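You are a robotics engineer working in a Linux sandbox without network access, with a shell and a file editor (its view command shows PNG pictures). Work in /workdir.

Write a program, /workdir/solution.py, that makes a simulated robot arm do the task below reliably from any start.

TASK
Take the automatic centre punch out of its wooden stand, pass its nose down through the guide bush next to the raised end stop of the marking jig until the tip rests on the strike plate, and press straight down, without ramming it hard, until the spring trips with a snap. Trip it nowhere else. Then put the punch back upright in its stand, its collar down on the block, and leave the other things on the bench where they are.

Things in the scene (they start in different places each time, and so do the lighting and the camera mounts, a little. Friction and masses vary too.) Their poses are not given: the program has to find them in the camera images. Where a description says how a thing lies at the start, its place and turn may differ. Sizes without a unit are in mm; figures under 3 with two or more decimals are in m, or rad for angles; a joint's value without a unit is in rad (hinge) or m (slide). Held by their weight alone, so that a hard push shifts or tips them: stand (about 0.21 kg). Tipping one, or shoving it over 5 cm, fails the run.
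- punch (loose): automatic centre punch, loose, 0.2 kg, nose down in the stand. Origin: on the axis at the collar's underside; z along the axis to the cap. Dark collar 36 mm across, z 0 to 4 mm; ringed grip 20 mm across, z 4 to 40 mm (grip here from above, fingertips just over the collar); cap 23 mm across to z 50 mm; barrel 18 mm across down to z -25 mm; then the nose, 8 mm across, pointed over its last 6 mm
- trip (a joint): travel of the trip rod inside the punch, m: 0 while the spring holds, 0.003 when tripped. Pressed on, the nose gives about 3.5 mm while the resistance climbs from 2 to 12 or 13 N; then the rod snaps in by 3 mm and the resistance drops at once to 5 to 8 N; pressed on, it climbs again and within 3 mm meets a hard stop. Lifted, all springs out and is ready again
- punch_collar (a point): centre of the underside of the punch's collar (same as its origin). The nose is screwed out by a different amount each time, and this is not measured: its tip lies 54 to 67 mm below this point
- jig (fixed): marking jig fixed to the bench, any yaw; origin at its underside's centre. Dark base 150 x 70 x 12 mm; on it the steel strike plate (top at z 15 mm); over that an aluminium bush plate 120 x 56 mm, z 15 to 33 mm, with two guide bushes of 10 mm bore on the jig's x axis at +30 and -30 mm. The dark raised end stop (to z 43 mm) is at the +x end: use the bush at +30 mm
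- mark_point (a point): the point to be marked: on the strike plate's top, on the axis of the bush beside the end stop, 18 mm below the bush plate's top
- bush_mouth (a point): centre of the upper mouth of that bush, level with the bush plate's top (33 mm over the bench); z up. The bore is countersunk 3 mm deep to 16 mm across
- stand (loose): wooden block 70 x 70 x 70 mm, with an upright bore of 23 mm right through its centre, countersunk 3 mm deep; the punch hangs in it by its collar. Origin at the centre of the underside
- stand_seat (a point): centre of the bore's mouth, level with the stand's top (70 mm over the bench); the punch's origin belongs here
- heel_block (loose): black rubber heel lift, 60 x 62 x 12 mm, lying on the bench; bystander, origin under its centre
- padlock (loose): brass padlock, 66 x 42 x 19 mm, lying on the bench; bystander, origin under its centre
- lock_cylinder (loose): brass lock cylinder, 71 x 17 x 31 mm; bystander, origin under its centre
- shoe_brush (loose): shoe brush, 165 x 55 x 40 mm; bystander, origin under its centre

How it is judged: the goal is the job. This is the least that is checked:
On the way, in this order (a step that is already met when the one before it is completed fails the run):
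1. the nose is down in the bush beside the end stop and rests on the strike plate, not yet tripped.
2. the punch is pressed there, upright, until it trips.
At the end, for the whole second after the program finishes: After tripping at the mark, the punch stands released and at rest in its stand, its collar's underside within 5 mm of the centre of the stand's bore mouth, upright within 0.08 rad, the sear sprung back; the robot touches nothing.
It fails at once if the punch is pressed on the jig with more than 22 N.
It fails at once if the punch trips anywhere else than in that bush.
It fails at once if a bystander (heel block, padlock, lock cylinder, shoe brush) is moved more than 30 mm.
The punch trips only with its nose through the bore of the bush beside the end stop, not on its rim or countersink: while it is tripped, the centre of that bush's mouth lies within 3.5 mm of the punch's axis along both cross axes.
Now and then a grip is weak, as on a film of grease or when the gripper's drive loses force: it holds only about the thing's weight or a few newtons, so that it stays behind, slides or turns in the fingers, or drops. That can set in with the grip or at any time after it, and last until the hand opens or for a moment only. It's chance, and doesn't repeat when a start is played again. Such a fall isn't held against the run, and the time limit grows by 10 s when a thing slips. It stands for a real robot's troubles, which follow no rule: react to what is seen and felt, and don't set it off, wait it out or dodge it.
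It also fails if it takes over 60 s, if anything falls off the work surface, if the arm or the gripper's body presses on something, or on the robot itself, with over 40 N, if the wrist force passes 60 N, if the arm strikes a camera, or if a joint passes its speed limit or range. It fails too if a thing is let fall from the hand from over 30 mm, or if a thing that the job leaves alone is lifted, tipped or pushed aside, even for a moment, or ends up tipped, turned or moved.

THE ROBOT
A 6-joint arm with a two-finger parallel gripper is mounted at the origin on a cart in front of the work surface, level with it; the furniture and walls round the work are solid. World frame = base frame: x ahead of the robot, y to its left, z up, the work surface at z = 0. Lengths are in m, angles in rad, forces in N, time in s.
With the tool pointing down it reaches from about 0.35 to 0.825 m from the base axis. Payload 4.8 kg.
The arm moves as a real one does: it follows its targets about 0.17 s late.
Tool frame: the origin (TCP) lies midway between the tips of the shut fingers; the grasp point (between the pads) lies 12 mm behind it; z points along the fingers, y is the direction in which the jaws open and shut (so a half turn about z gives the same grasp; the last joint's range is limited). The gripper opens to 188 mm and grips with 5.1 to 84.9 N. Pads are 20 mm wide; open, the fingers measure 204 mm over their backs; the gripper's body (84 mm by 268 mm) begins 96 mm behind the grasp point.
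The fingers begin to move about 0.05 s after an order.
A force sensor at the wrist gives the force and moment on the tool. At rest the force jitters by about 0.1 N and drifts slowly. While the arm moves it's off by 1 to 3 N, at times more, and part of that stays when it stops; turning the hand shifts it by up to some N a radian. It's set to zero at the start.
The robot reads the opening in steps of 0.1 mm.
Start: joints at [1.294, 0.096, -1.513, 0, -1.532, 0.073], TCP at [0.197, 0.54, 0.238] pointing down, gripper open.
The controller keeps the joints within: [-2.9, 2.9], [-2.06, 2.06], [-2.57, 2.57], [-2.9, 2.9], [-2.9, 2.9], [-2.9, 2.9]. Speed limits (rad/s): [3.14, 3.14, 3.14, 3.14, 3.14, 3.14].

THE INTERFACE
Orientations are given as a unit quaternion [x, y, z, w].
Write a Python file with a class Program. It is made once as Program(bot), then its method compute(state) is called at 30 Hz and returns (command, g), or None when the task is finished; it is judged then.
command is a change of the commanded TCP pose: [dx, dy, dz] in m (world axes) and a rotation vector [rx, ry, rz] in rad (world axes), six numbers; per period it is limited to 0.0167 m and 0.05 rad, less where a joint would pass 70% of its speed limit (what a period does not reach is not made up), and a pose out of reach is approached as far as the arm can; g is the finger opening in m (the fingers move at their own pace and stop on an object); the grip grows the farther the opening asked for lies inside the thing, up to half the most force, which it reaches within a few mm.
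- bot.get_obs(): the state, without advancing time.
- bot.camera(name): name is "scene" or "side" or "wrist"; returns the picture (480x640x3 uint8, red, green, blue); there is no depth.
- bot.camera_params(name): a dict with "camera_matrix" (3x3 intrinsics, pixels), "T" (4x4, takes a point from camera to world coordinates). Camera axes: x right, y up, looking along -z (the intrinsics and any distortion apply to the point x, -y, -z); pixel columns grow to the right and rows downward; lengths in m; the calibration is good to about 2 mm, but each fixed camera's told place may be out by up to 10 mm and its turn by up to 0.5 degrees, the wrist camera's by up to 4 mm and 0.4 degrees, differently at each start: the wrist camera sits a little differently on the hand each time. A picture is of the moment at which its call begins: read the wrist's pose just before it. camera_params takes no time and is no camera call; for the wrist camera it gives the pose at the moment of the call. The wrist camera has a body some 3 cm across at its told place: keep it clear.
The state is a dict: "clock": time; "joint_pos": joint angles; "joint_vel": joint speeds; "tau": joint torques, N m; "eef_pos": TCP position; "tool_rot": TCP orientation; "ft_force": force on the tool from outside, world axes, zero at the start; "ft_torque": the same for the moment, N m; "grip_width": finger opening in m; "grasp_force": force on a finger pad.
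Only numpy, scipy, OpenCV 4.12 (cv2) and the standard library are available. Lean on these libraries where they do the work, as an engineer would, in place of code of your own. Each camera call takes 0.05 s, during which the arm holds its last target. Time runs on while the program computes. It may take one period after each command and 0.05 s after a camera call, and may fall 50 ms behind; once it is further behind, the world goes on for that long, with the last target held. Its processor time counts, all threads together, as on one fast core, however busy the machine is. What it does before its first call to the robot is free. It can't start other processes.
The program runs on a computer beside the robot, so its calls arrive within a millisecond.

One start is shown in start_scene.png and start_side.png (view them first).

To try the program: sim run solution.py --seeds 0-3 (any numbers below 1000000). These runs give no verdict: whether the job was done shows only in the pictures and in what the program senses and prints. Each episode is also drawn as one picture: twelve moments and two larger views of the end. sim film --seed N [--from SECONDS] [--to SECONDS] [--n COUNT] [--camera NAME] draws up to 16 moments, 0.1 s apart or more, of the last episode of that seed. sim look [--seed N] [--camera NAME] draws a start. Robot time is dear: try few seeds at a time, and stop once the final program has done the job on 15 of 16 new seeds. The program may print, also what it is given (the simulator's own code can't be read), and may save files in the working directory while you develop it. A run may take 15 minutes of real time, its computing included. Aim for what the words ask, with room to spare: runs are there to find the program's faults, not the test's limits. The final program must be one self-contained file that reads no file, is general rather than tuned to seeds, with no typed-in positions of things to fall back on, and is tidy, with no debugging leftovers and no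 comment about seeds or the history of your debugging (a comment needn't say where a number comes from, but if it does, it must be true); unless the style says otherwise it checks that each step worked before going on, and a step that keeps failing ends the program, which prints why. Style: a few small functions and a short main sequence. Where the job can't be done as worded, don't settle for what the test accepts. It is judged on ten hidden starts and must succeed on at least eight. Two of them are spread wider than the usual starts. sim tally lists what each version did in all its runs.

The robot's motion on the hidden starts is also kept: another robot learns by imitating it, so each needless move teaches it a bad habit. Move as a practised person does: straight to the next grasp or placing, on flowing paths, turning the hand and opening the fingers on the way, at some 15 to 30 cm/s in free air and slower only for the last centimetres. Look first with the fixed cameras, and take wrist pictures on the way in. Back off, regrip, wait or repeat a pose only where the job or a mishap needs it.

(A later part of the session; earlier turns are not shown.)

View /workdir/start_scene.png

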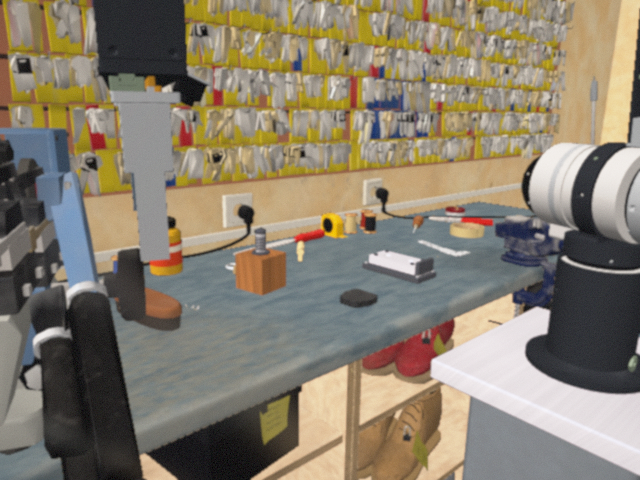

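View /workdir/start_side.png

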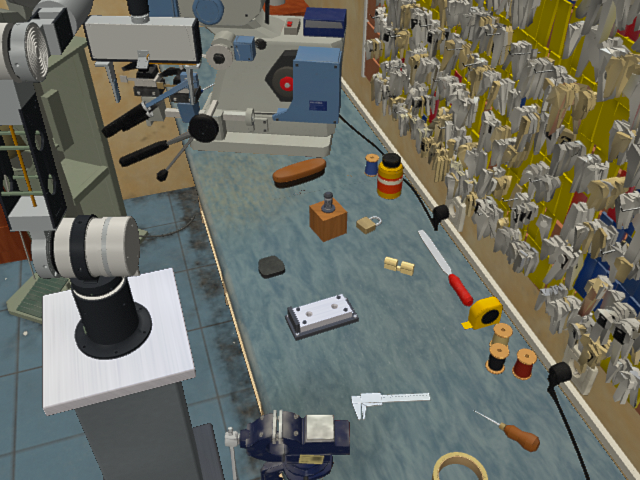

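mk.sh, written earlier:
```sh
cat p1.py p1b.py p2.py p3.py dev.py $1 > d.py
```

```bash
cd /workdir && cat -n solution.py | sed -n 1,520p
```

```bash
cd /workdir && cat -n solution.py | sed -n 520,1000p; cat dev.py mk.sh t10.py
```

```text
     1	"""Take the centre punch from its stand, trip it in the jig's bush and put it back.
     2	
     3	The side camera finds the stand and the jig. Wrist pictures taken on the way refine them and show
     4	how the punch sits in the fingers. The wrist force tells contact and the snap.
     5	"""
     6	from collections import deque, namedtuple
     7	
     8	import cv2
     9	import numpy as np
    10	from scipy.optimize import least_squares
    11	from scipy.spatial.transform import Rotation
    12	
    13	cv2.setNumThreads(1)
    14	
    15	DT = 1 / 30
    16	UP = np.array([0.0, 0.0, 1.0])
    17	BENCH = np.array([[0.28, -0.42], [0.78, 0.48]])  # corners of the area that is searched
    18	STAND_TOP = 0.070
    19	STRIKE_TOP = 0.015
    20	BUSH_MOUTH = np.array([0.030, 0.0, 0.033])       # in the jig's frame
    21	NOSE_MIN, NOSE_MAX = 0.054, 0.067                # the tip below the collar
    22	CAP = 0.043                                      # where the pads bear on the cap, over the collar
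    23	GRIP_HEIGHT = 0.0075                             # the fingertips over the collar's underside
    24	CARRY_HEIGHT = 0.170                             # of the collar: the nose clears the stand
    25	OPEN, SHUT = 0.056, 0.012                        # finger openings asked for
    26	EMPTY = 0.0185                                   # fingers nearer than this hold nothing
    27	FIRM = 25.0                                      # pad force of a sound grip, N
    28	WALL = 0.800                                     # the hand stays short of this x
    29	STAND, JIG = 0, 1
    30	
    31	
    32	# ------------------------------------------------------------------ shapes
    33	
    34	def box(x, y, z):
    35	    return np.array([[a, b, c] for a in x for b in y for c in z], float)
    36	
    37	
    38	def circle(radius, z, centre=(0, 0), n=12):
    39	    a = np.arange(n) * 2 * np.pi / n
    40	    return np.c_[centre[0] + radius * np.cos(a), centre[1] + radius * np.sin(a), np.full(n, z)]
    41	
    42	
    43	def cylinder(radius, z0, z1):
    44	    return np.vstack([circle(radius, z0), circle(radius, z1)])
    45	
    46	
    47	def arc(radius, z):
    48	    a = np.linspace(-0.7, 0.7, 7)
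    49	    return np.c_[radius * np.cos(a), radius * np.sin(a), np.full(7, z)]
    50	
    51	
    52	def place(points, pose):
    53	    """Points of a thing that stands on the bench at pose (x, y, yaw), in the world."""
    54	    c, s = np.cos(pose[2]), np.sin(pose[2])
    55	    return points @ np.array([[c, s, 0], [-s, c, 0], [0, 0, 1]]) + [pose[0], pose[1], 0]
    56	
    57	
    58	def in_hand(points, holds):
    59	    """Points of the punch in the tool frame. A hold is the cap's x, y, z and the punch's pitch
    60	    and (small) roll."""
    61	    x, y, z, pitch, roll = np.moveaxis(np.asarray(holds)[..., None], -2, 0)
    62	    c, s = np.cos(pitch), np.sin(pitch)
    63	    px, py, pz = (points - CAP * UP).T
    64	    return np.stack([x + c * px - s * pz, y + py - roll * pz, z - s * px - c * pz - roll * py], -1)
    65	
    66	
    67	def leaning(points, stances):
    68	    """Points of a nearly upright punch. A stance is its shift x, y, z and its lean along x and y
    69	    about a point on its nose."""
    70	    shift, lean = stances[..., None, :3], stances[..., None, 3:]
    71	    drop = (lean * points[:, :2]).sum(-1, keepdims=True)
    72	    return points + shift + np.concatenate([lean * (points[:, 2:] + 0.05), -drop], -1)
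    73	
    74	
    75	def laid_down(points):
    76	    """Points of the punch as it lies on its collar and its cap, the cap towards +x."""
    77	    return Rotation.from_euler("y", 99, degrees=True).apply(points) + 0.018 * UP
    78	
    79	
    80	def pad_edges(width):
    81	    """Edges of the dark finger pads in the tool frame: their two backs, and their ends."""
    82	    backs = [box((0.009,), (side * (width / 2 + 0.003),), np.linspace(-0.056, -0.005, 8))
    83	             for side in (-1, 1)]
    84	    across = np.outer([-1, 1], width / 2 + np.array([0.001, 0.002])).ravel()
    85	    ends = [box((x,), across, (z,)) for x, z in ((0.009, 0), (0.009, -0.061), (-0.009, -0.061))]
    86	    return np.array(backs), np.array(ends)
    87	
    88	
    89	def hand_solids(width):
    90	    """The gripper's body and fingers in the tool frame."""
    91	    return [box((-0.042, 0.042), (-0.134, 0.134), (-0.110, -0.108))] + [
    92	        box((-x, x), (side * width / 2, side * (width / 2 + y)), z) for side in (1, -1)
    93	        for x, y, z in ((0.012, 0.012, (-0.05, 0)), (0.016, 0.030, (-0.11, -0.05)))]
    94	
    95	
    96	# ------------------------------------------------------------------ models
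    97	
    98	def orange(rgb):
    99	    return np.clip(rgb[..., 0] - rgb[..., 2], 0, None)
   100	
   101	
   102	def wood(rgb):
   103	    hue, saturation, _ = cv2.split(cv2.cvtColor(rgb, cv2.COLOR_RGB2HSV))
   104	    return 100 * np.clip(2.5 - abs(hue - 23) / 7, 0, 1) * np.clip(5 * saturation - 1, 0, 1)
   105	
   106	
   107	def white(rgb):
   108	    return np.minimum(np.minimum(rgb[..., 0], rgb[..., 1]), rgb[..., 2])
   109	
   110	
   111	def dark(rgb):
   112	    grey = cv2.cvtColor(rgb, cv2.COLOR_RGB2GRAY)
   113	    return np.clip(700 * (1 - grey / (np.median(grey) + 1)), -100, 100)
   114	
   115	
   116	def changed(difference):
   117	    return np.clip(15 * (difference.max(2) - 5), 0, 100)
   118	
   119	
   120	# A model is convex solids with their shades (painted in order), the height of the plane it is
   121	# matched in, and the cue it shows in. Its edges are points with normals, along which edge_cue falls.
   122	Model = namedtuple("Model", "solids height cue edges edge_cue", defaults=(None, None))
   123	
   124	PUNCH = [cylinder(0.018, 0, 0.004), cylinder(0.010, 0.004, 0.040), cylinder(0.0115, 0.040, 0.050),
   125	         cylinder(0.009, -0.025, 0), cylinder(0.004, -0.056, -0.025)]
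   126	BLOCK = box((-0.035, 0.035), (-0.035, 0.035), (0, STAND_TOP))
   127	BLOCK_SIDE = box((0.035,), np.linspace(-0.028, 0.028, 9), (STAND_TOP,))
   128	SCREWS = [(x, y) for x in (-0.048, 0.048) for y in (-0.020, 0.020)]  # on the bush plate
   129	
   130	EMPTY_STAND = Model(
   131	    [(BLOCK, 1.0)], STAND_TOP, wood,
   132	    np.vstack([np.hstack([place(p, (0, 0, k * np.pi / 2)) for p in (BLOCK_SIDE, [[1, 0, 0]] * 9)])
   133	               for k in range(4)]), orange)
   134	FULL_STAND = EMPTY_STAND._replace(
   135	    solids=[(BLOCK, 1.0)] + [(solid + STAND_TOP * UP, -0.3) for solid in PUNCH[:3]])
   136	JIG_MODEL = Model(
   137	    [(box((-0.075, 0.075), (-0.035, 0.035), (0, 0.012)), -0.35),
   138	     (box((-0.068, 0.060), (-0.018, 0.018), (0.015,)), 0.5),
   139	     (box((-0.060, 0.060), (-0.028, 0.028), (0.015, 0.033)), 0.1),
   140	     (box((0.060, 0.070), (-0.028, 0.028), (0.012, 0.033)), -0.4),
   141	     (box((-0.060, 0.060), (-0.028, 0.028), (0.033,)), 1.0),
   142	     (box((0.060, 0.070), (-0.028, 0.028), (0.033, 0.043)), -0.4)]
   143	    + [(circle(0.007, 0.033, (x, 0)), 0.5) for x in (-0.03, 0.03)]
   144	    + [(circle(0.0046, 0.034, c), -0.3) for c in SCREWS], 0.033, white,
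   145	    np.vstack([np.hstack([circle(0.0046, 0.034, c), -circle(1, 0)]) for c in SCREWS]), white)
   146	LYING_CHANGE = Model([(laid_down(solid), 1.0) for solid in PUNCH], 0.015, changed)
   147	LYING_PARTS = [(laid_down(solid), shade) for solid, shade in (
   148	    (PUNCH[4], -0.9), (PUNCH[3], -0.9), (PUNCH[0], 0.9), (PUNCH[1], -0.2),
   149	    (cylinder(0.0105, 0.041, 0.048), 0.9), (cylinder(0.005, 0.044, 0.046), 1.0))]
   150	
   151	# Rims of the upright punch, +x facing the wrist camera: the collar's top and bottom, the grip's
   152	# foot, the cap's foot and its far side. The signs say whether the picture brightens downwards there.
   153	RIMS = np.vstack([arc(0.0177, 0.004), arc(0.0178, 0.0), arc(0.010, 0.0056),
   154	                  arc(0.0112, 0.040), arc(-0.0112, 0.0448)])
   155	RIM_SIGNS = np.array([1, -1, -1, -1, 0])
   156	
   157	
   158	# ------------------------------------------------------------------ vision
   159	
   160	class View:
   161	    """A picture with its camera; `hidden` marks the pixels that the hand covers."""
   162	
   163	    def __init__(self, image, K, T):
   164	        self.image, self.K, self.T = image, K, T
   165	        self.hidden = np.zeros((480, 640), np.uint8)
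   166	
   167	    def project(self, points):
   168	        q = (points - self.T[:3, 3]) @ self.T[:3, :3]
   169	        return q[..., :2] / q[..., 2:] * [-self.K[0, 0], self.K[1, 1]] + self.K[:2, 2]
   170	
   171	    def hide(self, solid):
   172	        hull = cv2.convexHull(np.int32(self.project(solid)))
   173	        cv2.fillConvexPoly(self.hidden, hull, 1)
   174	        cv2.polylines(self.hidden, [hull], True, 1, 7)
   175	
   176	    def shows(self, uv):
   177	        """Which of these pixels lie in the picture and clear of the hand."""
   178	        u, v = np.int32(uv).T
   179	        inside = (u > 6) & (u < 633) & (v > 6) & (v < 473)
   180	        return inside & (self.hidden[np.clip(v, 0, 479), np.clip(u, 0, 639)] == 0)
   181	
   182	    def sample(self, grid):
   183	        return np.float32(cv2.remap(self.image, np.float32(grid), None, cv2.INTER_LINEAR))
   184	
   185	    def slope(self, right, down):
   186	        """How the picture brightens in a direction, from -1 to 1."""
   187	        grey = np.log(np.float32(cv2.cvtColor(self.image, cv2.COLOR_RGB2GRAY)) + 10)
   188	        return np.tanh(cv2.Sobel(cv2.GaussianBlur(grey, (0, 0), 0.7), -1, right, down))
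   189	
   190	
   191	def top_view(view, model, corner, size, step):
   192	    """The model's cue resampled on its plane, and where it can be seen."""
   193	    x, y = np.meshgrid(*(corner[k] + step * np.arange(size[k]) for k in (0, 1)))
   194	    uv = view.project(np.c_[x.ravel(), y.ravel(), np.full(x.size, model.height)])
   195	    seen = view.shows(uv).reshape(x.shape)
   196	    return model.cue(view.sample(uv.reshape(*x.shape, 2))) * seen, seen
   197	
   198	
   199	def outlines(view, model, pose):
   200	    """The model's solids as the camera casts them on the model's plane, relative to the pose."""
   201	    eye = view.T[:3, 3]
   202	    rays = [place(solid, pose) - eye for solid, _ in model.solids]
   203	    return [eye[:2] + r[:, :2] * (model.height - eye[2]) / r[:, 2:] - pose[:2] for r in rays]
   204	
   205	
   206	def correlate(cue, shape, margin, seen):
   207	    """Normalised correlation over the shape and a margin round it, marked down where the cue
   208	    is flat or doesn't fill the shape."""
   209	    mask = cv2.dilate(np.float32(shape != 0), np.ones((2 * margin + 1,) * 2)) * seen
   210	    core = np.float32(shape == 1) * seen
   211	    if core.sum() < 0.25 * (shape == 1).sum():
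   212	        return np.zeros((1, 1), np.float32)
   213	    shape = (shape - shape[mask > 0].mean()) * mask
   214	    mask /= mask.sum()
   215	    mean, square, product, fill = (cv2.matchTemplate(a, b, cv2.TM_CCORR) for a, b in (
   216	        (cue, mask), (cue * cue, mask), (cue, shape * mask), (cue, core / core.sum())))
   217	    spread = np.sqrt((square - mean * mean + 100) * (shape * shape * mask).sum()) + 1e-6
   218	    return product / spread * np.clip(fill / 95, 0, 1) ** 2
   219	
   220	
   221	def match(view, model, centre, reach, yaws, step, margin=0.0121):
   222	    """The best pose of the model within `reach` of `centre`, and its score (at most 1)."""
   223	    drawings = [outlines(view, model, np.r_[centre, yaw]) for yaw in yaws]
   224	    points = np.vstack(sum(drawings, []))
   225	    low, size = points.min(0) - margin, np.int32((np.ptp(points, axis=0) + 2 * margin) / step) + 1
   226	    cells = np.int32(np.broadcast_to(reach, 2) / step)
   227	    cue, seen = top_view(view, model, centre + low - cells * step, size + 2 * cells, step)
   228	    seen = seen[cells[1]:, cells[0]:][:size[1], :size[0]]
   229	    found = []
   230	    for yaw, drawing in zip(yaws, drawings):
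   231	        shape = np.zeros(size[::-1], np.float32)
   232	        for flat, (_, shade) in zip(drawing, model.solids):
   233	            hull = cv2.convexHull(np.int32((flat - low) / step * 16))
   234	            cv2.fillConvexPoly(shape, hull, shade, shift=4)
   235	        _, score, _, at = cv2.minMaxLoc(correlate(cue, shape, int(margin / step), seen))
   236	        found.append((np.r_[centre + (at - cells) * step, yaw], score))
   237	    return max(found, key=lambda f: f[1])
   238	
   239	
   240	def search_bench(view, model, turn):
   241	    """Find a thing anywhere on the bench, first at yaws up to `turn`, then either way round."""
   242	    yaws = np.arange(0, turn, np.radians(18))
   243	    pose, _ = match(view, model, BENCH.mean(0), np.ptp(BENCH, axis=0) / 2, yaws, 0.004)
   244	    yaws = pose[2] + np.radians([-10, -5, 0, 5, 10])
   245	    return match(view, model, pose[:2], 0.02, np.r_[yaws, yaws + np.pi], 0.002)
   246	
   247	
   248	def end_lead(view, pose):
   249	    """How much better the jig matches at this pose than turned end for end."""
   250	    this, other = (match(view, JIG_MODEL, pose[:2], 0.009, [pose[2] + turn], 0.0015)[1]
   251	                   for turn in (0, np.pi))
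   252	    return this - other
   253	
   254	
   255	def search_changes(view, model):
   256	    """The best match of the model among the small blobs of a difference picture, or None."""
   257	    blobs = cv2.morphologyEx(np.uint8(cv2.blur(view.image.max(2), (3, 3)) > 10) * (1 - view.hidden),
   258	                             cv2.MORPH_CLOSE, np.ones((3, 3)))
   259	    _, _, stats, centres = cv2.connectedComponentsWithStats(blobs)
   260	    best = (None, 0.3)
   261	    for area, (u, v) in zip(stats[:, cv2.CC_STAT_AREA], centres):
   262	        ray = view.T[:3, :3] @ (np.linalg.solve(view.K, [u, v, 1]) * [1, -1, -1])
   263	        spot = view.T[:2, 3] + ray[:2] * (model.height - view.T[2, 3]) / ray[2]
   264	        if 100 < area < 1200 and np.all((spot > BENCH[0]) & (spot < BENCH[1])):
   265	            found = match(view, model, spot, 0.03, np.radians(np.arange(0, 360, 10)), 0.002)
   266	            best = max(best, found, key=lambda f: f[1])
   267	    return best[0]
   268	
   269	
   270	def match_lying(view, pose, floor, reach, turn, step):
   271	    """The punch lying at a height in a wrist view, near a pose: its pose and its score."""
   272	    from_cap = (view.T[:2, 3] - pose[:2]) @ [np.cos(pose[2]), np.sin(pose[2])] > 0
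   273	    parts = LYING_PARTS if from_cap else LYING_PARTS[-2::-1] + LYING_PARTS[-1:]
   274	    model = Model([(solid + floor * UP, shade) for solid, shade in parts], floor + 0.015, dark)
   275	    return match(view, model, pose[:2], reach, pose[2] + turn * np.arange(-3, 4), step, 0.005)
   276	
   277	
   278	def find_edges(view, cue, points, normals):
   279	    """Where the cue first falls sharply along each normal: found or not, pixel, normal."""
   280	    uv = view.project(points)
   281	    along = view.project(points + 1e-4 * np.cross(UP, normals)) - uv
   282	    across = along[:, ::-1] * [-1, 1] / np.linalg.norm(along, axis=1, keepdims=True)
   283	    s = np.arange(-5, 5.01, 0.5)
   284	    grid = uv[:, None] + s[:, None] * across[:, None]
   285	    profile = cue(view.sample(grid))
   286	    fall = np.clip(profile[:, :-2] - profile[:, 2:], 0, None)
   287	    inner = fall[:, 1:-1]
   288	    peaks = (inner >= np.maximum(fall[:, :-2], fall[:, 2:])) & \
   289	        (inner > np.maximum(8, 0.45 * fall.max(1, keepdims=True)))
   290	    weights = fall * (abs(np.arange(fall.shape[1]) - 1 - peaks.argmax(1)[:, None]) <= 2)
   291	    shift = weights @ s[1:-1] / (weights.sum(1) + 1e-9)
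   292	    found = peaks.any(1) & view.shows(grid[:, 0]) & view.shows(grid[:, -1])
   293	    return found, uv + shift[:, None] * across, across
   294	
   295	
   296	def mean_along(picture, uv):
   297	    """The picture's mean along each line of each try; uv is (tries, lines, points, 2)."""
   298	    values = cv2.remap(picture, np.float32(uv).reshape(len(uv), -1, 2), None, cv2.INTER_LINEAR)
   299	    return values.reshape(uv.shape[:3]).mean(2)
   300	
   301	
   302	def grid_search(score, start, steps, counts, stiffness=0.0):
   303	    """The best parameters on a grid round `start`, refined twice, and their score. `stiffness`
   304	    favours the start."""
   305	    best, steps, counts = start, np.array(steps), np.array(counts)
   306	    for _ in range(3):
   307	        axes = [b + step * np.arange(-n, n + 1) for b, step, n in zip(best, steps, counts)]
   308	        tries = np.stack(np.meshgrid(*axes), -1).reshape(-1, len(start))
   309	        scores = score(tries)
   310	        pick = (scores - np.minimum((abs(tries - start) * stiffness).sum(1), 0.08)).argmax()
   311	        best, steps, counts = tries[pick], steps / 2.5, np.minimum(counts, 2)
   312	    return best, scores[pick]
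   313	
   314	
   315	def fit_rims(view, rims_at, *grid):
   316	    """The parameters whose rims_at() best explains a wrist picture, and their score (at most 1)."""
   317	    slope = view.slope(0, 1)
   318	
   319	    def score(tries):
   320	        uv = view.project(rims_at(tries)).reshape(len(tries), len(RIM_SIGNS), -1, 2)
   321	        uv[:, 0, :, 1] = np.maximum(uv[:, 0, :, 1], uv[:, 1, :, 1] + 1.3)  # blur keeps them apart
   322	        rims = mean_along(slope, uv)
   323	        return np.where(RIM_SIGNS, rims * RIM_SIGNS, abs(rims)).mean(1)
   324	
   325	    return grid_search(score, *grid)
   326	
   327	
   328	def fit_mount(view, arm):
   329	    """How far the wrist camera is from where the view has it, in the tool frame, going by the
   330	    finger pads; and the score (at most 1)."""
   331	    lines = list(zip((view.slope(1, 0), view.slope(0, 1)), pad_edges(arm.width)))
   332	
   333	    def score(shifts):
   334	        backs, ends = (mean_along(slope, view.project(arm.to_world(edges - shifts[:, None, None])))
   335	                       for slope, edges in lines)
   336	        return (backs @ [-1, 1] + ends[:, :2] @ [-0.5, 0.5] + 0.3 * abs(ends[:, 2])) / 3.3
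   337	
   338	    return grid_search(score, np.zeros(3), (0.0007, 0.0007, 0.002), (9, 9, 2))
   339	
   340	
   341	class Survey:
   342	    """The poses of the stand and the jig."""
   343	
   344	    def __init__(self, poses, stop_lead):
   345	        self.poses = poses
   346	        self.stop_lead = stop_lead           # evidence that the end stop is at the end assumed
   347	        self.seen = [False] * len(poses)     # by the wrist camera, ever
   348	        self.tracked = [False] * len(poses)  # and in the last picture that should have shown it
   349	
   350	    def in_view(self, view, model, thing):
   351	        return view.shows(view.project(place(model.edges[:, :3], self.poses[thing]))).mean() > 0.49
   352	
   353	    def measure(self, view, model, thing):
   354	        """Refine a thing's pose with a wrist view, if that shows it well."""
   355	        if not self.in_view(view, model, thing):
   356	            return
   357	        pose = self.poses[thing]
   358	        reach, turns, step = (0.01, [0], 0.0015) if self.tracked[thing] else (0.04, [-7, 0, 7], 0.002)
   359	        pose, score = match(view, model, pose[:2], reach, pose[2] + np.radians(turns), step)
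   360	        points, normals = model.edges[:, :3], place(model.edges[:, 3:], (0, 0, pose[2]))
   361	        found, uv, across = find_edges(view, model.edge_cue, place(points, pose), normals)
   362	        self.tracked[thing] = score > 0.4 and found.mean() > 0.42
   363	        if not self.tracked[thing]:
   364	            return
   365	
   366	        def misfit(x):
   367	            off = ((view.project(place(points, x)) - uv) * across).sum(1)
   368	            return np.r_[off[found], (x - pose) * [200, 200, 5]]
   369	
   370	        pose = least_squares(misfit, pose, loss="soft_l1", f_scale=0.5, x_scale=0.003, max_nfev=10).x
   371	        if thing == JIG and found.mean() > 0.7:
   372	            self.stop_lead += end_lead(view, pose)
   373	            if self.stop_lead < 0:
   374	                pose, self.stop_lead = pose + [0, 0, np.pi], -self.stop_lead
   375	        self.poses[thing], self.seen[thing] = pose, True
   376	
   377	
   378	# ------------------------------------------------------------------ motion
   379	
   380	def bearing(point):
   381	    return np.arctan2(point[1], point[0])
   382	
   383	
   384	def apart(a, b):
   385	    """Distance over the bench."""
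   386	    return np.linalg.norm(a[:2] - b[:2])
   387	
   388	
   389	def wrap(angle):
   390	    return (angle + np.pi) % (2 * np.pi) - np.pi
   391	
   392	
   393	def grasp_yaw(spot, axis, hand=None):
   394	    """The hand's yaw along a lying punch: the smaller turn, of those that keep off the wall."""
   395	    ahead = bearing(spot)
   396	    now = ahead if hand is None else bearing(hand.apply([1, 0, 0]))
   397	    turns = sorted((wrap(axis + half - ahead) for half in (0, np.pi)),
   398	                   key=lambda turn: abs(wrap(ahead + turn - now)))
   399	    for yaw in ahead + np.clip(turns, -2.8, 2.8):
   400	        c, s = np.cos(yaw), np.sin(yaw)
   401	        if spot[0] + max(0.084 * c + 0.015, 0.042 * abs(c) + 0.134 * abs(s)) < WALL:
   402	            return yaw
   403	    raise Failure("the dropped punch lies too near the wall")
   404	
   405	
   406	def pointing_down(yaw):
   407	    return Rotation.from_euler("xz", [np.pi, yaw])
   408	
   409	
   410	def rounded(points, radius=0.045):
   411	    """A polyline with its corners rounded off, and the distance along it."""
   412	    t = np.linspace(0, 1, 9)[:, None]
   413	    path = [points[0]]
   414	    for a, b, c in zip(points, points[1:], points[2:]):
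   415	        a, c = (b + (p - b) * min(0.5, radius / (np.linalg.norm(p - b) + 1e-9)) for p in (a, c))
   416	        path.extend((1 - t) ** 2 * a + 2 * t * (1 - t) * b + t * t * c)
   417	    path = np.array(path + [points[-1]])
   418	    return path, np.r_[0, np.cumsum(np.linalg.norm(np.diff(path, axis=0), axis=1))]
   419	
   420	
   421	class Arm:
   422	    """Turns absolute targets into the robot's relative commands. Its moves are generators."""
   423	
   424	    def __init__(self, state):
   425	        self.sent = deque(maxlen=16)
   426	        self.forces = deque(maxlen=15)
   427	        self.sense(state)
   428	        self.target, self.target_rot, self.opening = self.pos, self.rot, self.width
   429	        self.speed = 0.0
   430	
   431	    def sense(self, state):
   432	        self.time, self.pos = state["clock"], np.array(state["eef_pos"])
   433	        self.rot = Rotation.from_quat(state["tool_rot"])
   434	        self.width, self.squeeze = state["grip_width"], state["grasp_force"]
   435	        self.push = state["ft_force"][2]
   436	        self.forces.append(self.push)
   437	
   438	    def to_world(self, points):
   439	        return points @ self.rot.as_matrix().T + self.pos
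   440	
   441	    def resync(self):
   442	        """Pull the remembered target towards where the arm is heading, on axes that are calm."""
   443	        if len(self.sent) < self.sent.maxlen:
   444	            return
   445	        times, steps = map(np.array, zip(*self.sent))
   446	        late = np.clip(self.time - times - 0.085, 0, None) / 0.031  # a delay and two lags
   447	        pending = ((1 + late) * np.exp(-late)) @ steps
   448	        busy = abs(steps[-9:]).sum(0) + 0.1 * np.linalg.norm(steps[-9:, :3].sum(0))
   449	        gain = 0.2 / (1 + (busy / np.repeat([0.008, 0.02], 3)) ** 2)
   450	        turn = (self.rot * self.target_rot.inv()).as_rotvec() + pending[3:]
   451	        self.target = self.target + gain[:3] * (self.pos + pending[:3] - self.target)
   452	        self.target_rot = Rotation.from_rotvec(gain[3:] * turn) * self.target_rot
   453	
   454	    def step(self, pos=None, rot=None):
   455	        """The command for one period."""
   456	        move = np.zeros(3) if pos is None else pos - self.target
   457	        turn = np.zeros(3) if rot is None else (rot * self.target_rot.inv()).as_rotvec()
   458	        move *= min(1, 0.016 / (np.linalg.norm(move) + 1e-9))
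   459	        turn *= min(1, 0.048 / (np.linalg.norm(turn) + 1e-9))
   460	        self.target = self.target + move
   461	        self.target_rot = Rotation.from_rotvec(turn) * self.target_rot
   462	        self.speed = np.linalg.norm(move) / DT
   463	        self.sent.append((self.time, np.r_[move, turn]))
   464	        return np.r_[move, turn], self.opening
   465	
   466	    def travel(self, route, rot, speed=0.3, end_speed=0.0, turning=(0.0, 0.85)):
   467	        """Flow along the waypoints of route() and turn to rot() over the part `turning` of the
   468	        way. Both may be refined meanwhile."""
   469	        start, start_rot, points = self.target, self.target_rot, np.array(route())
   470	        turn = (rot() * start_rot.inv()).as_rotvec()
   471	        length = rounded([start, *points])[1][-1] + 1e-4
   472	        speed = min(speed, 0.8 * length * np.ptp(turning) / (np.linalg.norm(turn) + 1e-9))
   473	        done, v = 0.0, min(self.speed, speed)
   474	        while done < 1:
   475	            points += 0.35 * (route() - points)
   476	            turn += 0.2 * ((rot() * start_rot.inv()).as_rotvec() - turn)
   477	            path, along = rounded([start, *points])
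   478	            length = along[-1] + 1e-4
   479	            v = min(speed, v + min(0.8, 0.25 + 5 * v) * DT,
   480	                    np.sqrt(end_speed ** 2 + 0.6 * (1 - done) * length))
   481	            done = min(1.0, done + v * DT / length)
   482	            share = np.interp(done, turning, (0, 1))
   483	            self.resync()
   484	            yield self.step(np.array([np.interp(done * length, along, p) for p in path.T]),
   485	                            Rotation.from_rotvec(share ** 2 * (3 - 2 * share) * turn) * start_rot)
   486	
   487	    def go(self, points, rot=None, **how):
   488	        """Travel along fixed waypoints."""
   489	        rot = self.target_rot if rot is None else rot
   490	        return self.travel(lambda: points, lambda: rot, **how)
   491	
   492	    def descend(self, goal, speed):
   493	        """Go straight down towards a goal until something is met. Returns the unloaded force."""
   494	        settled, rest = self.time + 0.2, np.median(self.forces)
   495	        while self.target[2] > goal[2]:
   496	            rest = np.median(self.forces)
   497	            if self.time > settled and min(self.forces[-1], self.forces[-2]) > rest + 1.4:
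   498	                yield self.step(np.r_[self.target[:2], self.pos[2] - 0.0003])
   499	                break
   500	            self.resync()
   501	            yield self.step(np.r_[goal[:2], self.target[2] - speed * DT])
   502	        return rest
   503	
   504	    def ease_up(self):
   505	        """Rise the first millimetres slowly: the big joints stick, and the hand would swing."""
   506	        start, rise = self.target, self.pos[2] + 0.006 - self.target[2]
   507	        for share in np.linspace(0, 1, 11)[1:]:
   508	            yield self.step(start + UP * rise * (1 - (1 - share) ** 2))
   509	
   510	    def halt(self):
   511	        """Come to rest smoothly along the present direction."""
   512	        step = self.sent[-1][1][:3]
   513	        for share in np.linspace(1, 0, int(self.speed / 1.5 / DT) + 2)[1:]:
   514	            yield self.step(self.target + share * step)
   515	        yield from self.wait(0.25)
   516	
   517	    def wait(self, seconds, until=lambda: False):
   518	        end = self.time + seconds
   519	        while self.time < end and not until():
   520	            yield self.step()
```

```text
   520	            yield self.step()
   521	
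   522	
   523	# ------------------------------------------------------------------ the job
   524	
   525	class Failure(Exception):
   526	    """A step can't be done, and the program ends."""
   527	
   528	
   529	class Lost(Exception):
   530	    """The punch isn't in the fingers."""
   531	
   532	
   533	class Program:
   534	    def __init__(self, bot):
   535	        self.bot = bot
   536	        self.arm = self.job = self.survey = self.first_view = self.first_stand = None
   537	        self.mounts = []    # measurements of the wrist camera's offset from its told place
   538	        self.hold = None    # how the punch sits in the fingers, while it does
   539	        self.clarity = 0.0  # the score of that hold when it was taken
   540	        self.looked_at = 0.0
   541	        self.marked = False
   542	
   543	    def compute(self, state):
   544	        if self.job is None:
   545	            self.arm, self.job = Arm(state), self.main()
   546	        self.arm.sense(state)
   547	        try:
   548	            if self.hold is not None and self.arm.width < EMPTY:
   549	                return self.job.throw(Lost)
   550	            return next(self.job, None)
   551	        except Failure as why:
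   552	            print("Stopped:", why)
   553	            return None
   554	
   555	    def main(self):
   556	        self.find_things()
   557	        step = self.attempt
   558	        for _ in range(8):
   559	            try:
   560	                yield from step()
   561	            except Lost:
   562	                print("The punch isn't in the fingers; looking for it.")
   563	                step = self.recover
   564	                continue
   565	            if self.marked:
   566	                print("Done: the punch tripped at the mark and is back in its stand.")
   567	                return
   568	            step = self.attempt
   569	        raise Failure("the punch keeps slipping")
   570	
   571	    def attempt(self):
   572	        """The job. If the grip gives way early, it ends unmarked with the punch in its stand."""
   573	        yield from self.take_from_stand()
   574	        if self.held_well():
   575	            yield from self.mark()
   576	            yield from self.put_back()
   577	        else:
   578	            yield from self.release()
   579	
   580	    # -------------------------------------------------------------- where things are
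   581	
   582	    def seat(self, z):
   583	        return np.r_[self.survey.poses[STAND][:2], z]
   584	
   585	    def bush(self, z):
   586	        return np.r_[place(BUSH_MOUTH, self.survey.poses[JIG])[:2], z]
   587	
   588	    def collar(self):
   589	        return self.arm.to_world(in_hand(np.zeros((1, 3)), self.hold)[0])
   590	
   591	    def upright(self, spot):
   592	        """The hand's orientation that holds the punch upright over a spot."""
   593	        pitch, roll = np.where(abs(self.hold[3:]) > 0.03, self.hold[3:], 0)
   594	        return pointing_down(bearing(spot)) * Rotation.from_euler("yx", [-pitch, roll])
   595	
   596	    def hand_at(self, spot):
   597	        """Where the hand must be for the collar to be at a spot."""
   598	        return spot - self.upright(spot).apply(in_hand(np.zeros((1, 3)), self.hold)[0])
   599	
   600	    def held_well(self):
   601	        """Whether the grip is firm, and the punch about where it belongs in the fingers."""
   602	        x, _, z, pitch, _ = self.hold
   603	        return self.arm.squeeze > FIRM and abs(x) < 0.008 and z + CAP < 0.02 and abs(pitch) < 0.15
   604	
   605	    def floor_at(self, point):
   606	        """The height of what is under a point: the stand, the jig or the bench."""
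   607	        for pose, half, height in zip(self.survey.poses, ((0.045, 0.045), (0.07, 0.035)),
   608	                                      (STAND_TOP, BUSH_MOUTH[2])):
   609	            if np.all(abs(place(np.r_[point[:2] - pose[:2], 0], (0, 0, -pose[2]))[:2]) < half):
   610	                return height
   611	        return 0.0
   612	
   613	    # -------------------------------------------------------------- seeing
   614	
   615	    def view(self, name, shoot=True):
   616	        """A camera's view now; without `shoot` only its geometry."""
   617	        params = self.bot.camera_params(name)
   618	        view = View(self.bot.camera(name) if shoot else None,
   619	                    np.array(params["camera_matrix"]), np.array(params["T"]))
   620	        if name == "wrist":
   621	            view.T[:3, 3] += self.arm.rot.apply(self.mount())
   622	            held = [] if self.hold is None else [in_hand(solid, self.hold) for solid in PUNCH]
   623	            for solid in hand_solids(self.arm.width) + held:
   624	                view.hide(self.arm.to_world(solid))
   625	        return view
   626	
   627	    def mount(self):
   628	        return np.median(self.mounts, axis=0) if self.mounts else np.zeros(3)
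   629	
   630	    def fit_hold(self, view, start, steps, counts):
   631	        return fit_rims(view, lambda holds: self.arm.to_world(in_hand(RIMS, holds)),
   632	                        np.array(start), steps, counts, [3, 0, 5, 0.5, 0.3])
   633	
   634	    def look(self):
   635	        """Take a wrist picture. The first few place the camera on the hand; later ones measure
   636	        anew how the punch is held."""
   637	        arm = self.arm
   638	        arm.sense(self.bot.get_obs())
   639	        self.looked_at = arm.time
   640	        view = self.view("wrist")
   641	        if self.hold is not None:
   642	            self.follow_hold(view)
   643	        elif len(self.mounts) < 3 and abs(arm.width - OPEN) < 0.002:
   644	            before = self.mount()
   645	            shift, score = fit_mount(view, arm)
   646	            if score > 0.6:
   647	                self.mounts.append(before + shift)
   648	                view.T[:3, 3] += arm.rot.apply(self.mount() - before)
   649	        return view
   650	
   651	    def follow_hold(self, view):
   652	        hold, score = self.fit_hold(view, self.hold, (0.0007, 0, 0.002, 0.02, 0), (3, 0, 2, 2, 0))
   653	        if score < 0.75 * self.clarity:  # it has slid or turned
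   654	            middle = (0, self.hold[1], -0.022, 0, self.hold[4])
   655	            wide = self.fit_hold(view, middle, (0.001, 0, 0.003, 0.04, 0), (10, 0, 7, 12, 0))
   656	            hold, score = wide if wide[1] > score + 0.08 else (hold, score)
   657	        if score > max(0.48, 0.6 * self.clarity):
   658	            self.hold = hold
   659	
   660	    def watching(self, move, spot, model, thing):
   661	        """Pass a move on, with pictures of the thing ahead and of a held punch. The move doesn't
   662	        go down to a spot that the wrist camera hasn't seen."""
   663	        arm, survey, shaky = self.arm, self.survey, False
   664	        for command in move:
   665	            yield command
   666	            since, holding = arm.time - self.looked_at, self.hold is not None
   667	            shaky = holding and (shaky or arm.squeeze < FIRM)
   668	            if holding and since > (0.2 if shaky else 0.6) or \
   669	                    since > 0.3 and survey.in_view(self.view("wrist", shoot=False), model, thing):
   670	                survey.measure(self.look(), model, thing)
   671	                shaky = arm.squeeze < FIRM
   672	            if not survey.seen[thing] and apart(arm.target, spot(0)) < 0.01 and arm.target[2] < 0.16:
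   673	                yield from arm.halt()
   674	                survey.measure(self.look(), model, thing)
   675	                if not survey.seen[thing]:
   676	                    raise Failure("the wrist camera doesn't find the " + ("stand", "jig")[thing])
   677	
   678	    def find_things(self):
   679	        self.first_view = self.view("side")
   680	        stand, stand_score = search_bench(self.first_view, FULL_STAND, np.pi / 2)
   681	        jig, jig_score = search_bench(self.first_view, JIG_MODEL, np.pi)
   682	        if stand_score < 0.35 or jig_score < 0.5:
   683	            raise Failure("the stand or the jig isn't to be seen on the bench")
   684	        self.survey, self.first_stand = Survey([stand, jig], end_lead(self.first_view, jig)), stand
   685	
   686	    def find_standing(self, view, collar, steps, counts):
   687	        """The collar's place and the axis of the punch if it stands about here, below the hand;
   688	        else None."""
   689	        facing = (*collar[:2], bearing(self.arm.rot.apply([1, 0, 0])))
   690	
   691	        def standing(points, stances):
   692	            return place(leaning(points, stances), facing) + collar[2] * UP
   693	
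   694	        stance, score = fit_rims(view, lambda s: standing(RIMS, s), np.zeros(5), steps, counts)
   695	        origin, top = standing(np.array([0 * UP, UP]), stance)
   696	        return (origin, (top - origin) / np.linalg.norm(top - origin)) if score > 0.42 else None
   697	
   698	    def is_in_stand(self):
   699	        view = self.look()
   700	        self.survey.measure(view, FULL_STAND, STAND)
   701	        grid = (0.001, 0.001, 0.002, 0, 0), (4, 4, 1, 0, 0)
   702	        return self.find_standing(view, self.seat(STAND_TOP), *grid) is not None
   703	
   704	    def find_in_bush(self):
   705	        grid = (0.001, 0.001, 0.004, 0.015, 0.03), (1, 1, 2, 15, 7)
   706	        return self.find_standing(self.look(), self.bush(STRIKE_TOP + (NOSE_MIN + NOSE_MAX) / 2), *grid)
   707	
   708	    def find_fallen(self):
   709	        """Roughly where the punch lies, from what has changed in the side camera; or None."""
   710	        view = self.view("side")
   711	        view.image = cv2.absdiff(view.image, self.first_view.image)
   712	        view.hide(place(np.vstack([BLOCK, PUNCH[2] + STAND_TOP * UP]), self.first_stand))
   713	        return search_changes(view, LYING_CHANGE)
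   714	
   715	    def find_lying(self, near, yaws):
   716	        """The pose of the punch lying below the hand and the height it lies at; or None."""
   717	        view, best = self.look(), (None, None, 0.35)
   718	        for floor in {self.floor_at(near + offset[:2]) for offset in [*circle(0.04, 0), np.zeros(2)]}:
   719	            pose, _ = max((match_lying(view, np.r_[near, yaw], floor, 0.045, 0.11, 0.002)
   720	                           for yaw in yaws), key=lambda f: f[1])
   721	            pose, score = match_lying(view, pose, floor, 0.004, 0.025, 0.0007)
   722	            if floor in (0, self.floor_at(pose)) and score > best[2]:
   723	                best = (pose, floor, score)
   724	        return None if best[0] is None else best[:2]
   725	
   726	    # -------------------------------------------------------------- the steps
   727	
   728	    def take_from_stand(self):
   729	        """Grip the punch in its stand, the fingertips just over the collar."""
   730	        arm = self.arm
   731	        heights = [STAND_TOP + GRIP_HEIGHT]
   732	        if apart(arm.pos, self.seat(0)) > 0.012:
   733	            heights.insert(0, 0.19)
   734	        arm.opening = OPEN
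   735	        move = arm.travel(lambda: [self.seat(z) for z in heights],
   736	                          lambda: pointing_down(bearing(self.seat(0))))
   737	        yield from self.watching(move, self.seat, FULL_STAND, STAND)
   738	        yield from self.grip(STAND_TOP, upright=True)
   739	
   740	    def grip(self, collar_height, upright):
   741	        """Close on the standing punch and see how it sits."""
   742	        arm = self.arm
   743	        yield from arm.wait(0.05)
   744	        arm.opening = SHUT
   745	        yield from arm.wait(0.4, until=lambda: arm.squeeze > FIRM)
   746	        if not EMPTY < arm.width < 0.026:
   747	            raise Lost
   748	        start = (0, 0, arm.pos[2] - collar_height - CAP, 0, 0)
   749	        steps = (0.0006, 0.0008, 0.002, 0.025, 0.03)
   750	        counts = (12, 3, 0, 0, 0) if upright else (16, 0, 2, 6, 2)
   751	        self.hold, self.clarity = self.fit_hold(self.look(), start, steps, counts)
   752	
   753	    def release(self):
   754	        """Open the fingers, taking the hand's load off the punch."""
   755	        arm = self.arm
   756	        self.hold, arm.opening = None, OPEN
   757	        yield arm.step(np.r_[arm.target[:2], arm.pos[2] + 0.0015])
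   758	        yield from arm.wait(0.5, until=lambda: arm.width > 0.04)
   759	
   760	    def carry(self, spot, height, model, thing, end_speed):
   761	        """Lift the punch clear, carry it over a spot and lower its collar to a height. Returns
   762	        False if the grip gives way while the punch is still over the place that it came from."""
   763	        arm = self.arm
   764	        origin, was_firm = self.collar(), self.held_well()
   765	        far = apart(origin, spot(0)) > 0.012
   766	        if far:
   767	            yield from arm.ease_up()
   768	
   769	        def route():
   770	            top = max(CARRY_HEIGHT, origin[2] + 0.006)
   771	            over = [np.r_[origin[:2], top], spot(top)] if far else []
   772	            return [self.hand_at(point) for point in over + [spot(height)]]
   773	
   774	        start = arm.target
   775	        move = arm.travel(route, lambda: self.upright(spot(0)), end_speed=end_speed, turning=(0.2, 0.8))
   776	        for command in self.watching(move, spot, model, thing):
   777	            yield command
   778	            if far and was_firm and apart(arm.target, start) < 0.004 and not self.held_well():
   779	                yield from arm.halt()
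   780	                self.look()
   781	                return self.held_well() and (yield from self.carry(spot, height, model, thing, end_speed))
   782	        return True
   783	
   784	    def carry_to_bush(self):
   785	        return self.carry(self.bush, BUSH_MOUTH[2] + NOSE_MAX + 0.003, JIG_MODEL, JIG, 0.025)
   786	
   787	    def insert(self):
   788	        """Pass the nose through the bush until the tip rests on the strike plate. Returns the
   789	        unloaded force."""
   790	        arm = self.arm
   791	        for _ in range(3):
   792	            rest = yield from arm.descend(self.hand_at(self.bush(STRIKE_TOP + NOSE_MIN - 0.03)), 0.023)
   793	            yield from arm.wait(0.15)
   794	            self.look()
   795	            collar = self.collar()
   796	            if collar[2] < STRIKE_TOP + NOSE_MAX + 0.003 and apart(collar, self.bush(0)) < 0.006:
   797	                return rest
   798	            yield from arm.ease_up()
   799	            yield from arm.go([self.hand_at(self.bush(BUSH_MOUTH[2] + NOSE_MAX + 0.04))])
   800	            self.survey.measure(self.look(), JIG_MODEL, JIG)
   801	            yield from self.carry_to_bush()
   802	        raise Failure("the nose doesn't go down the bush")
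   803	
   804	    def press(self, rest):
   805	        """Press straight down until the spring snaps; returns whether it did. A slip drops the
   806	        force too, so after one the press goes on, at most to the stop behind the snap."""
   807	        arm, peak, dropped = self.arm, 0.0, False
   808	        lowest, depth = arm.target[2] - 0.05, self.hold[2]
   809	        while arm.target[2] > lowest:
   810	            load = arm.push - rest
   811	            peak = max(peak, load)
   812	            if peak > 10.5 and load < peak - 3:
   813	                firm = arm.squeeze > FIRM
   814	                self.look()
   815	                if firm and self.hold[2] > depth - 0.0018:
   816	                    return True
   817	                peak, dropped, depth = 0.0, True, self.hold[2]
   818	            if load > 16:
   819	                return dropped
   820	            yield arm.step(arm.target - UP * DT * (0.006 if load < 12.5 else 0.004))
   821	        return False
   822	
   823	    def mark(self):
   824	        """Carry the punch to the bush and trip it there, unless the grip gives way at the stand."""
   825	        arm = self.arm
   826	        if not (yield from self.carry_to_bush()):
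   827	            return
   828	        for _ in range(3):
   829	            rest = yield from self.insert()
   830	            collar, depth = self.collar(), self.hold[2]
   831	            self.marked = yield from self.press(rest)
   832	            if self.marked:
   833	                if arm.squeeze < FIRM or abs(self.hold[2] - depth) > 0.003:
   834	                    yield from self.regrip_in_bush(collar)
   835	                return
   836	            yield from arm.go([arm.pos + 0.012 * UP])
   837	            yield from arm.wait(0.5)
   838	        raise Failure("the punch doesn't trip")
   839	
   840	    def regrip_in_bush(self, collar):
   841	        """Take the punch afresh as it stands in the bush, where its collar comes to rest. It
   842	        would lean over if left alone, so the fingers slide to the collar before they open."""
   843	        arm, goal = self.arm, collar + (GRIP_HEIGHT + 0.001) * UP
   844	        self.hold, arm.opening = None, 0.0225
   845	        yield from arm.go([goal], speed=0.04)
   846	        yield from arm.wait(0.6, until=lambda: np.linalg.norm(arm.pos - goal) < 0.0015)
   847	        arm.opening = OPEN
   848	        yield from arm.wait(0.4, until=lambda: arm.width > 0.03)
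   849	        yield from self.grip(collar[2] + 0.001, upright=False)
   850	
   851	    def put_back(self):
   852	        """Carry the punch to its stand, set its collar down and let go; once the mark is made,
   853	        rise clear and see that it stands there."""
   854	        arm = self.arm
   855	        for _ in range(3):
   856	            if (yield from self.carry(self.seat, STAND_TOP + 0.005, EMPTY_STAND, STAND, 0.015)):
   857	                break
   858	            yield from self.insert()
   859	            yield from self.regrip_in_bush(self.collar())
   860	        else:
   861	            raise Failure("the punch keeps slipping over the bush")
   862	        yield from arm.descend(self.hand_at(self.seat(STAND_TOP - 0.008)), 0.015)
   863	        if self.collar()[2] > STAND_TOP + 0.012:
   864	            raise Failure("the punch doesn't go down into its stand")
   865	        yield from self.release()
   866	        if self.marked:
   867	            yield from arm.go([np.r_[arm.target[:2], 0.15]], pointing_down(bearing(arm.pos)),
   868	                              turning=(0.3, 1.0))
   869	            yield from arm.wait(0.1)
   870	            if not self.is_in_stand():
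   871	                raise Lost
   872	
   873	    # -------------------------------------------------------------- after a drop
   874	
   875	    def recover(self):
   876	        """Find the lost punch and see that it ends up in its stand."""
   877	        arm = self.arm
   878	        self.hold, arm.opening = None, OPEN
   879	        yield from arm.halt()
   880	        places = [self.try_bench, self.try_stand, self.try_bench_from_aside]
   881	        if apart(arm.pos, self.seat(0)) < 0.06:
   882	            places.insert(0, places.pop(1))
   883	        if apart(arm.pos, self.bush(0)) < 0.05:
   884	            places.insert(0, self.try_bush)
   885	        for try_place in places:
   886	            if (yield from try_place()):
   887	                if self.hold is not None:
   888	                    yield from self.put_back()
   889	                return
   890	        raise Failure("the dropped punch isn't to be found where it can be gripped")
   891	
   892	    def try_stand(self):
   893	        """Whether the punch is in its stand, or lay on it and has been taken."""
   894	        yield from self.hover(self.seat(0.165))
   895	        self.survey.tracked[STAND] = False
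   896	        if self.is_in_stand():
   897	            return True
   898	        return (yield from self.try_lying(self.seat(0)[:2], np.arange(8) * np.pi / 4))
   899	
   900	    def try_bush(self):
   901	        """Whether the punch leant in the bush and has been taken."""
   902	        yield from self.hover(self.bush(0.165))
   903	        found = self.find_in_bush()
   904	        if found is None:
   905	            return False
   906	        collar, axis = found
   907	        rot = Rotation.from_rotvec(np.cross(UP, axis)) * self.arm.target_rot
   908	        grasp = collar + (GRIP_HEIGHT + 0.003) * axis
   909	        yield from self.arm.go([grasp + 0.065 * axis], rot)
   910	        yield from self.arm.go([grasp], speed=0.1)
   911	        yield from self.arm.wait(0.1)
   912	        yield from self.grip(collar[2], upright=False)
   913	        return True
   914	
   915	    def try_bench(self):
   916	        """Whether the side camera shows the punch lying somewhere and it has been taken."""
   917	        yield from self.arm.wait(0.4)
   918	        rough = self.find_fallen()
   919	        if rough is None:
   920	            return False
   921	        cap = place(laid_down(CAP * UP), rough)
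   922	        yield from self.hover(np.r_[cap[:2], 0.16], grasp_yaw(cap, rough[2]))
   923	        return (yield from self.try_lying(rough[:2], [rough[2]]))
   924	
   925	    def try_bench_from_aside(self):
   926	        """The same with the arm out of the side camera's way."""
   927	        yield from self.hover(np.array([0.3, 0.35, 0.25]))
   928	        return (yield from self.try_bench())
   929	
   930	    def try_lying(self, near, yaws):
   931	        """Whether the wrist camera shows the punch lying below the hand and it has been taken."""
   932	        lying = self.find_lying(near, yaws)
   933	        if lying is not None:
   934	            yield from self.take_lying(*lying)
   935	        return lying is not None
   936	
   937	    def hover(self, spot, yaw=None):
   938	        """Go to a spot over the bench, rising first if the hand is low."""
   939	        arm = self.arm
   940	        rise = [np.r_[arm.target[:2], spot[2]]] if arm.target[2] < 0.14 else []
   941	        yield from self.turn_on_the_way(rise + [spot], bearing(spot) if yaw is None else yaw,
   942	                                        turning=(0.3 * len(rise), 1.0))
   943	        yield from arm.wait(0.2)
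   944	
   945	    def turn_on_the_way(self, points, yaw, **how):
   946	        """Go along waypoints to end at a yaw, turning the way that the last joint allows."""
   947	        arm, ahead = self.arm, bearing(points[-1])
   948	        now = bearing(arm.target_rot.apply([1, 0, 0]))
   949	        if abs(wrap(yaw - ahead) - wrap(now - bearing(arm.target))) > 2.6:
   950	            yield from arm.go([points[0] + 0.01 * UP], pointing_down(ahead))
   951	        yield from arm.go(points, pointing_down(yaw), **how)
   952	
   953	    def take_lying(self, pose, floor):
   954	        """Pinch the lying punch lightly by its cap and lift it, so that it swings nose down."""
   955	        arm = self.arm
   956	        grasp = np.r_[place(laid_down(CAP * UP), pose)[:2], floor + 0.0035]
   957	        arm.opening = 0.038
   958	        yield from self.turn_on_the_way([np.r_[grasp[:2], 0.15]], grasp_yaw(grasp, pose[2], arm.rot))
   959	        yield from arm.go([grasp + 0.03 * UP], end_speed=0.035)
   960	        yield from arm.descend(grasp + 0.001 * UP, 0.035)
   961	        yield from arm.wait(0.2)
   962	        if arm.pos[2] > floor + 0.011:
   963	            raise Failure("something beside the dropped punch is in the fingers' way")
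   964	        yield from self.pinch()
   965	        to_nose = place(np.array([-1.0, 0, 0]), (0, 0, pose[2]))
   966	        yield from arm.go([grasp + 0.01 * to_nose + 0.06 * UP, grasp + 0.06 * to_nose + 0.12 * UP,
   967	                           grasp + 0.08 * to_nose + max(0.2 - floor, 0.15) * UP], speed=0.15)
   968	        yield from arm.wait(0.3)
   969	        arm.opening = SHUT
   970	        yield from arm.wait(0.4, until=lambda: arm.squeeze > FIRM)
   971	        if arm.width < EMPTY:
   972	            raise Lost
   973	        self.hold, self.clarity = self.fit_hold(self.look(), (0, 0, -0.009, 0, 0),
   974	                                                (0.0007, 0, 0.002, 0.03, 0.04), (6, 0, 1, 16, 3))
   975	
   976	    def pinch(self):
   977	        """Close on the cap with the least force."""
   978	        arm = self.arm
   979	        arm.opening = 0.0235
   980	        yield from arm.wait(0.3, until=lambda: arm.width < 0.0245)
   981	        while arm.squeeze < 2.5:
   982	            arm.opening -= 0.0001
   983	            if arm.opening < EMPTY:
   984	                raise Lost
   985	            yield arm.step()

import pickle as _pk, os as _os, time as _tm
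np.set_printoptions(precision=2,suppress=True,linewidth=170)
class _Bot:
    def __init__(s,b): s.b=b; s.pics=[]
    def get_obs(s): return s.b.get_obs()
    def camera_params(s,n): return s.b.camera_params(n)
    def camera(s,n):
        st=s.b.get_obs();c=s.b.camera_params(n);im=s.b.camera(n);s.pics.append((n,st,c,im));return im
_P=Program
class Program(_P):
    def __init__(s,bot):
        s._b=_Bot(bot); s._log=[]; _P.__init__(s,s._b)
    def _save(s):
        st=s._log[0][0]; k=len(_os.listdir('/workdir/logs'))
        _pk.dump((s._log,s._b.pics),open('/workdir/logs/%03d.pkl'%k,'wb')); print('weak',[round(l[0]['clock'],2) for i,l in enumerate(s._log) if i>8 and l[2] and all(m[2][1]<.02 for m in s._log[i-9:i]) and l[0]['grasp_force']<35][::3]);print('mount',s.mount()*1e3,len(s.mounts),'leads',_leads,'log',k,'end %.1f'%s._log[-1][0]['clock'])
    def compute(s,st):
        try: c=_P.compute(s,st)
        except Exception:
            s._save(); raise
        if c is not None and 'fault' in globals(): c=fault(s,st,c)
        s._log.append((st,s.arm.target.copy(),c))
        if c is None or (st['clock']>57 and not hasattr(s,'_sv')): s._sv=1; s._save()
        return c

def _wrap(n):
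    f=getattr(_P,n)
    def g(s,*a,**k):
        t=s.arm.time; r=yield from f(s,*a,**k)
        print('   %.1f-%.1f'%(t,s.arm.time),n,'' if r is None else r,'' if s.hold is None else ((s.hold+[0,0,CAP,0,0])*1e3,s.collar()*1e3).__str__().replace('array','')); return r
    setattr(_P,n,g)
for _n in 'grip carry insert press regrip_in_bush recover take_lying put_back'.split(): _wrap(_n)
def _wrap2(n):
    f=globals()[n]
    def g(*a,**k):
        r=f(*a,**k)
        if (n!='fit_rims' and a[-1]<.001) or n=='fit_rims' and np.prod(2*np.array(a[4])+1) not in (175,): print('     ',n,np.array(r[0])*1e3,'%.2f'%r[1])
        return r
    globals()[n]=g
_el=end_lead
def end_lead(*a):
    r=_el(*a); _leads.append(round(r,2)); return r
_leads=[]
_wrap2('fit_rims');_wrap2('match_lying')
cat solution.py dev.py $1 > d.py
from u import *
from solution import *
import sys,types
np.set_printoptions(precision=1)
out=[]
for k in map(int,sys.argv[1:]):
  log,pics=pickle.load(open('logs/%03d.pkl'%k,'rb'));p=pics[0]
  v=View(p[3],p[2]['camera_matrix'],p[2]['T']);S=Survey([None,search_bench(v,JIG_MODEL,np.pi)[0]],1);ms=[];print(k)
  for n,st,c,im in pics[1:]:
    if st['clock']>9: break
    a=Arm(st);v=View(im,c['camera_matrix'],c['T'].copy())
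    if st['grip_width']>.03:
        if len(ms)<3: ms.append(fit_mount(v,a)[0])
        continue
    v.T[:3,3]+=a.rot.apply(np.median(ms,0))
    for so in hand_solids(a.width)+[in_hand(s,[0,0,-.0365,0,0]) for s in PUNCH]: v.hide(a.to_world(so))
    if not S.in_view(v,JIG_MODEL,1): continue
    S.measure(v,JIG_MODEL,1);pose=S.poses[1]
    f,uv,ac=find_edges(v,white,place(JIG_MODEL.edges[:,:3],pose),place(JIG_MODEL.edges[:,3:],(0,0,pose[2])))
    print('  %.2f'%st['clock'],a.pos*1e3,S.tracked[1],place(BUSH_MOUTH,pose)[:2]*1e3,'%.3f'%pose[2],f.reshape(4,-1).sum(1))
    if k==int(sys.argv[1]):
      o=cv2.resize(im[120:380,200:500,::-1],None,fx=2,fy=2)
      for q in uv[f]: cv2.circle(o,tuple(np.int32((q-[200,120]+.5)*2)),1,(0,255,0),-1)
      for q in v.project(place(circle(.008,.033,(.03,0)),pose)): cv2.circle(o,tuple(np.int32((q-[200,120]+.5)*2)),1,(0,0,255),-1)
      out.append(o)
out=(out+[out[0]*0]*6)[:6]
cv2.imwrite('m.png',np.vstack([np.hstack(out[:3]),np.hstack(out[3:])]))
```

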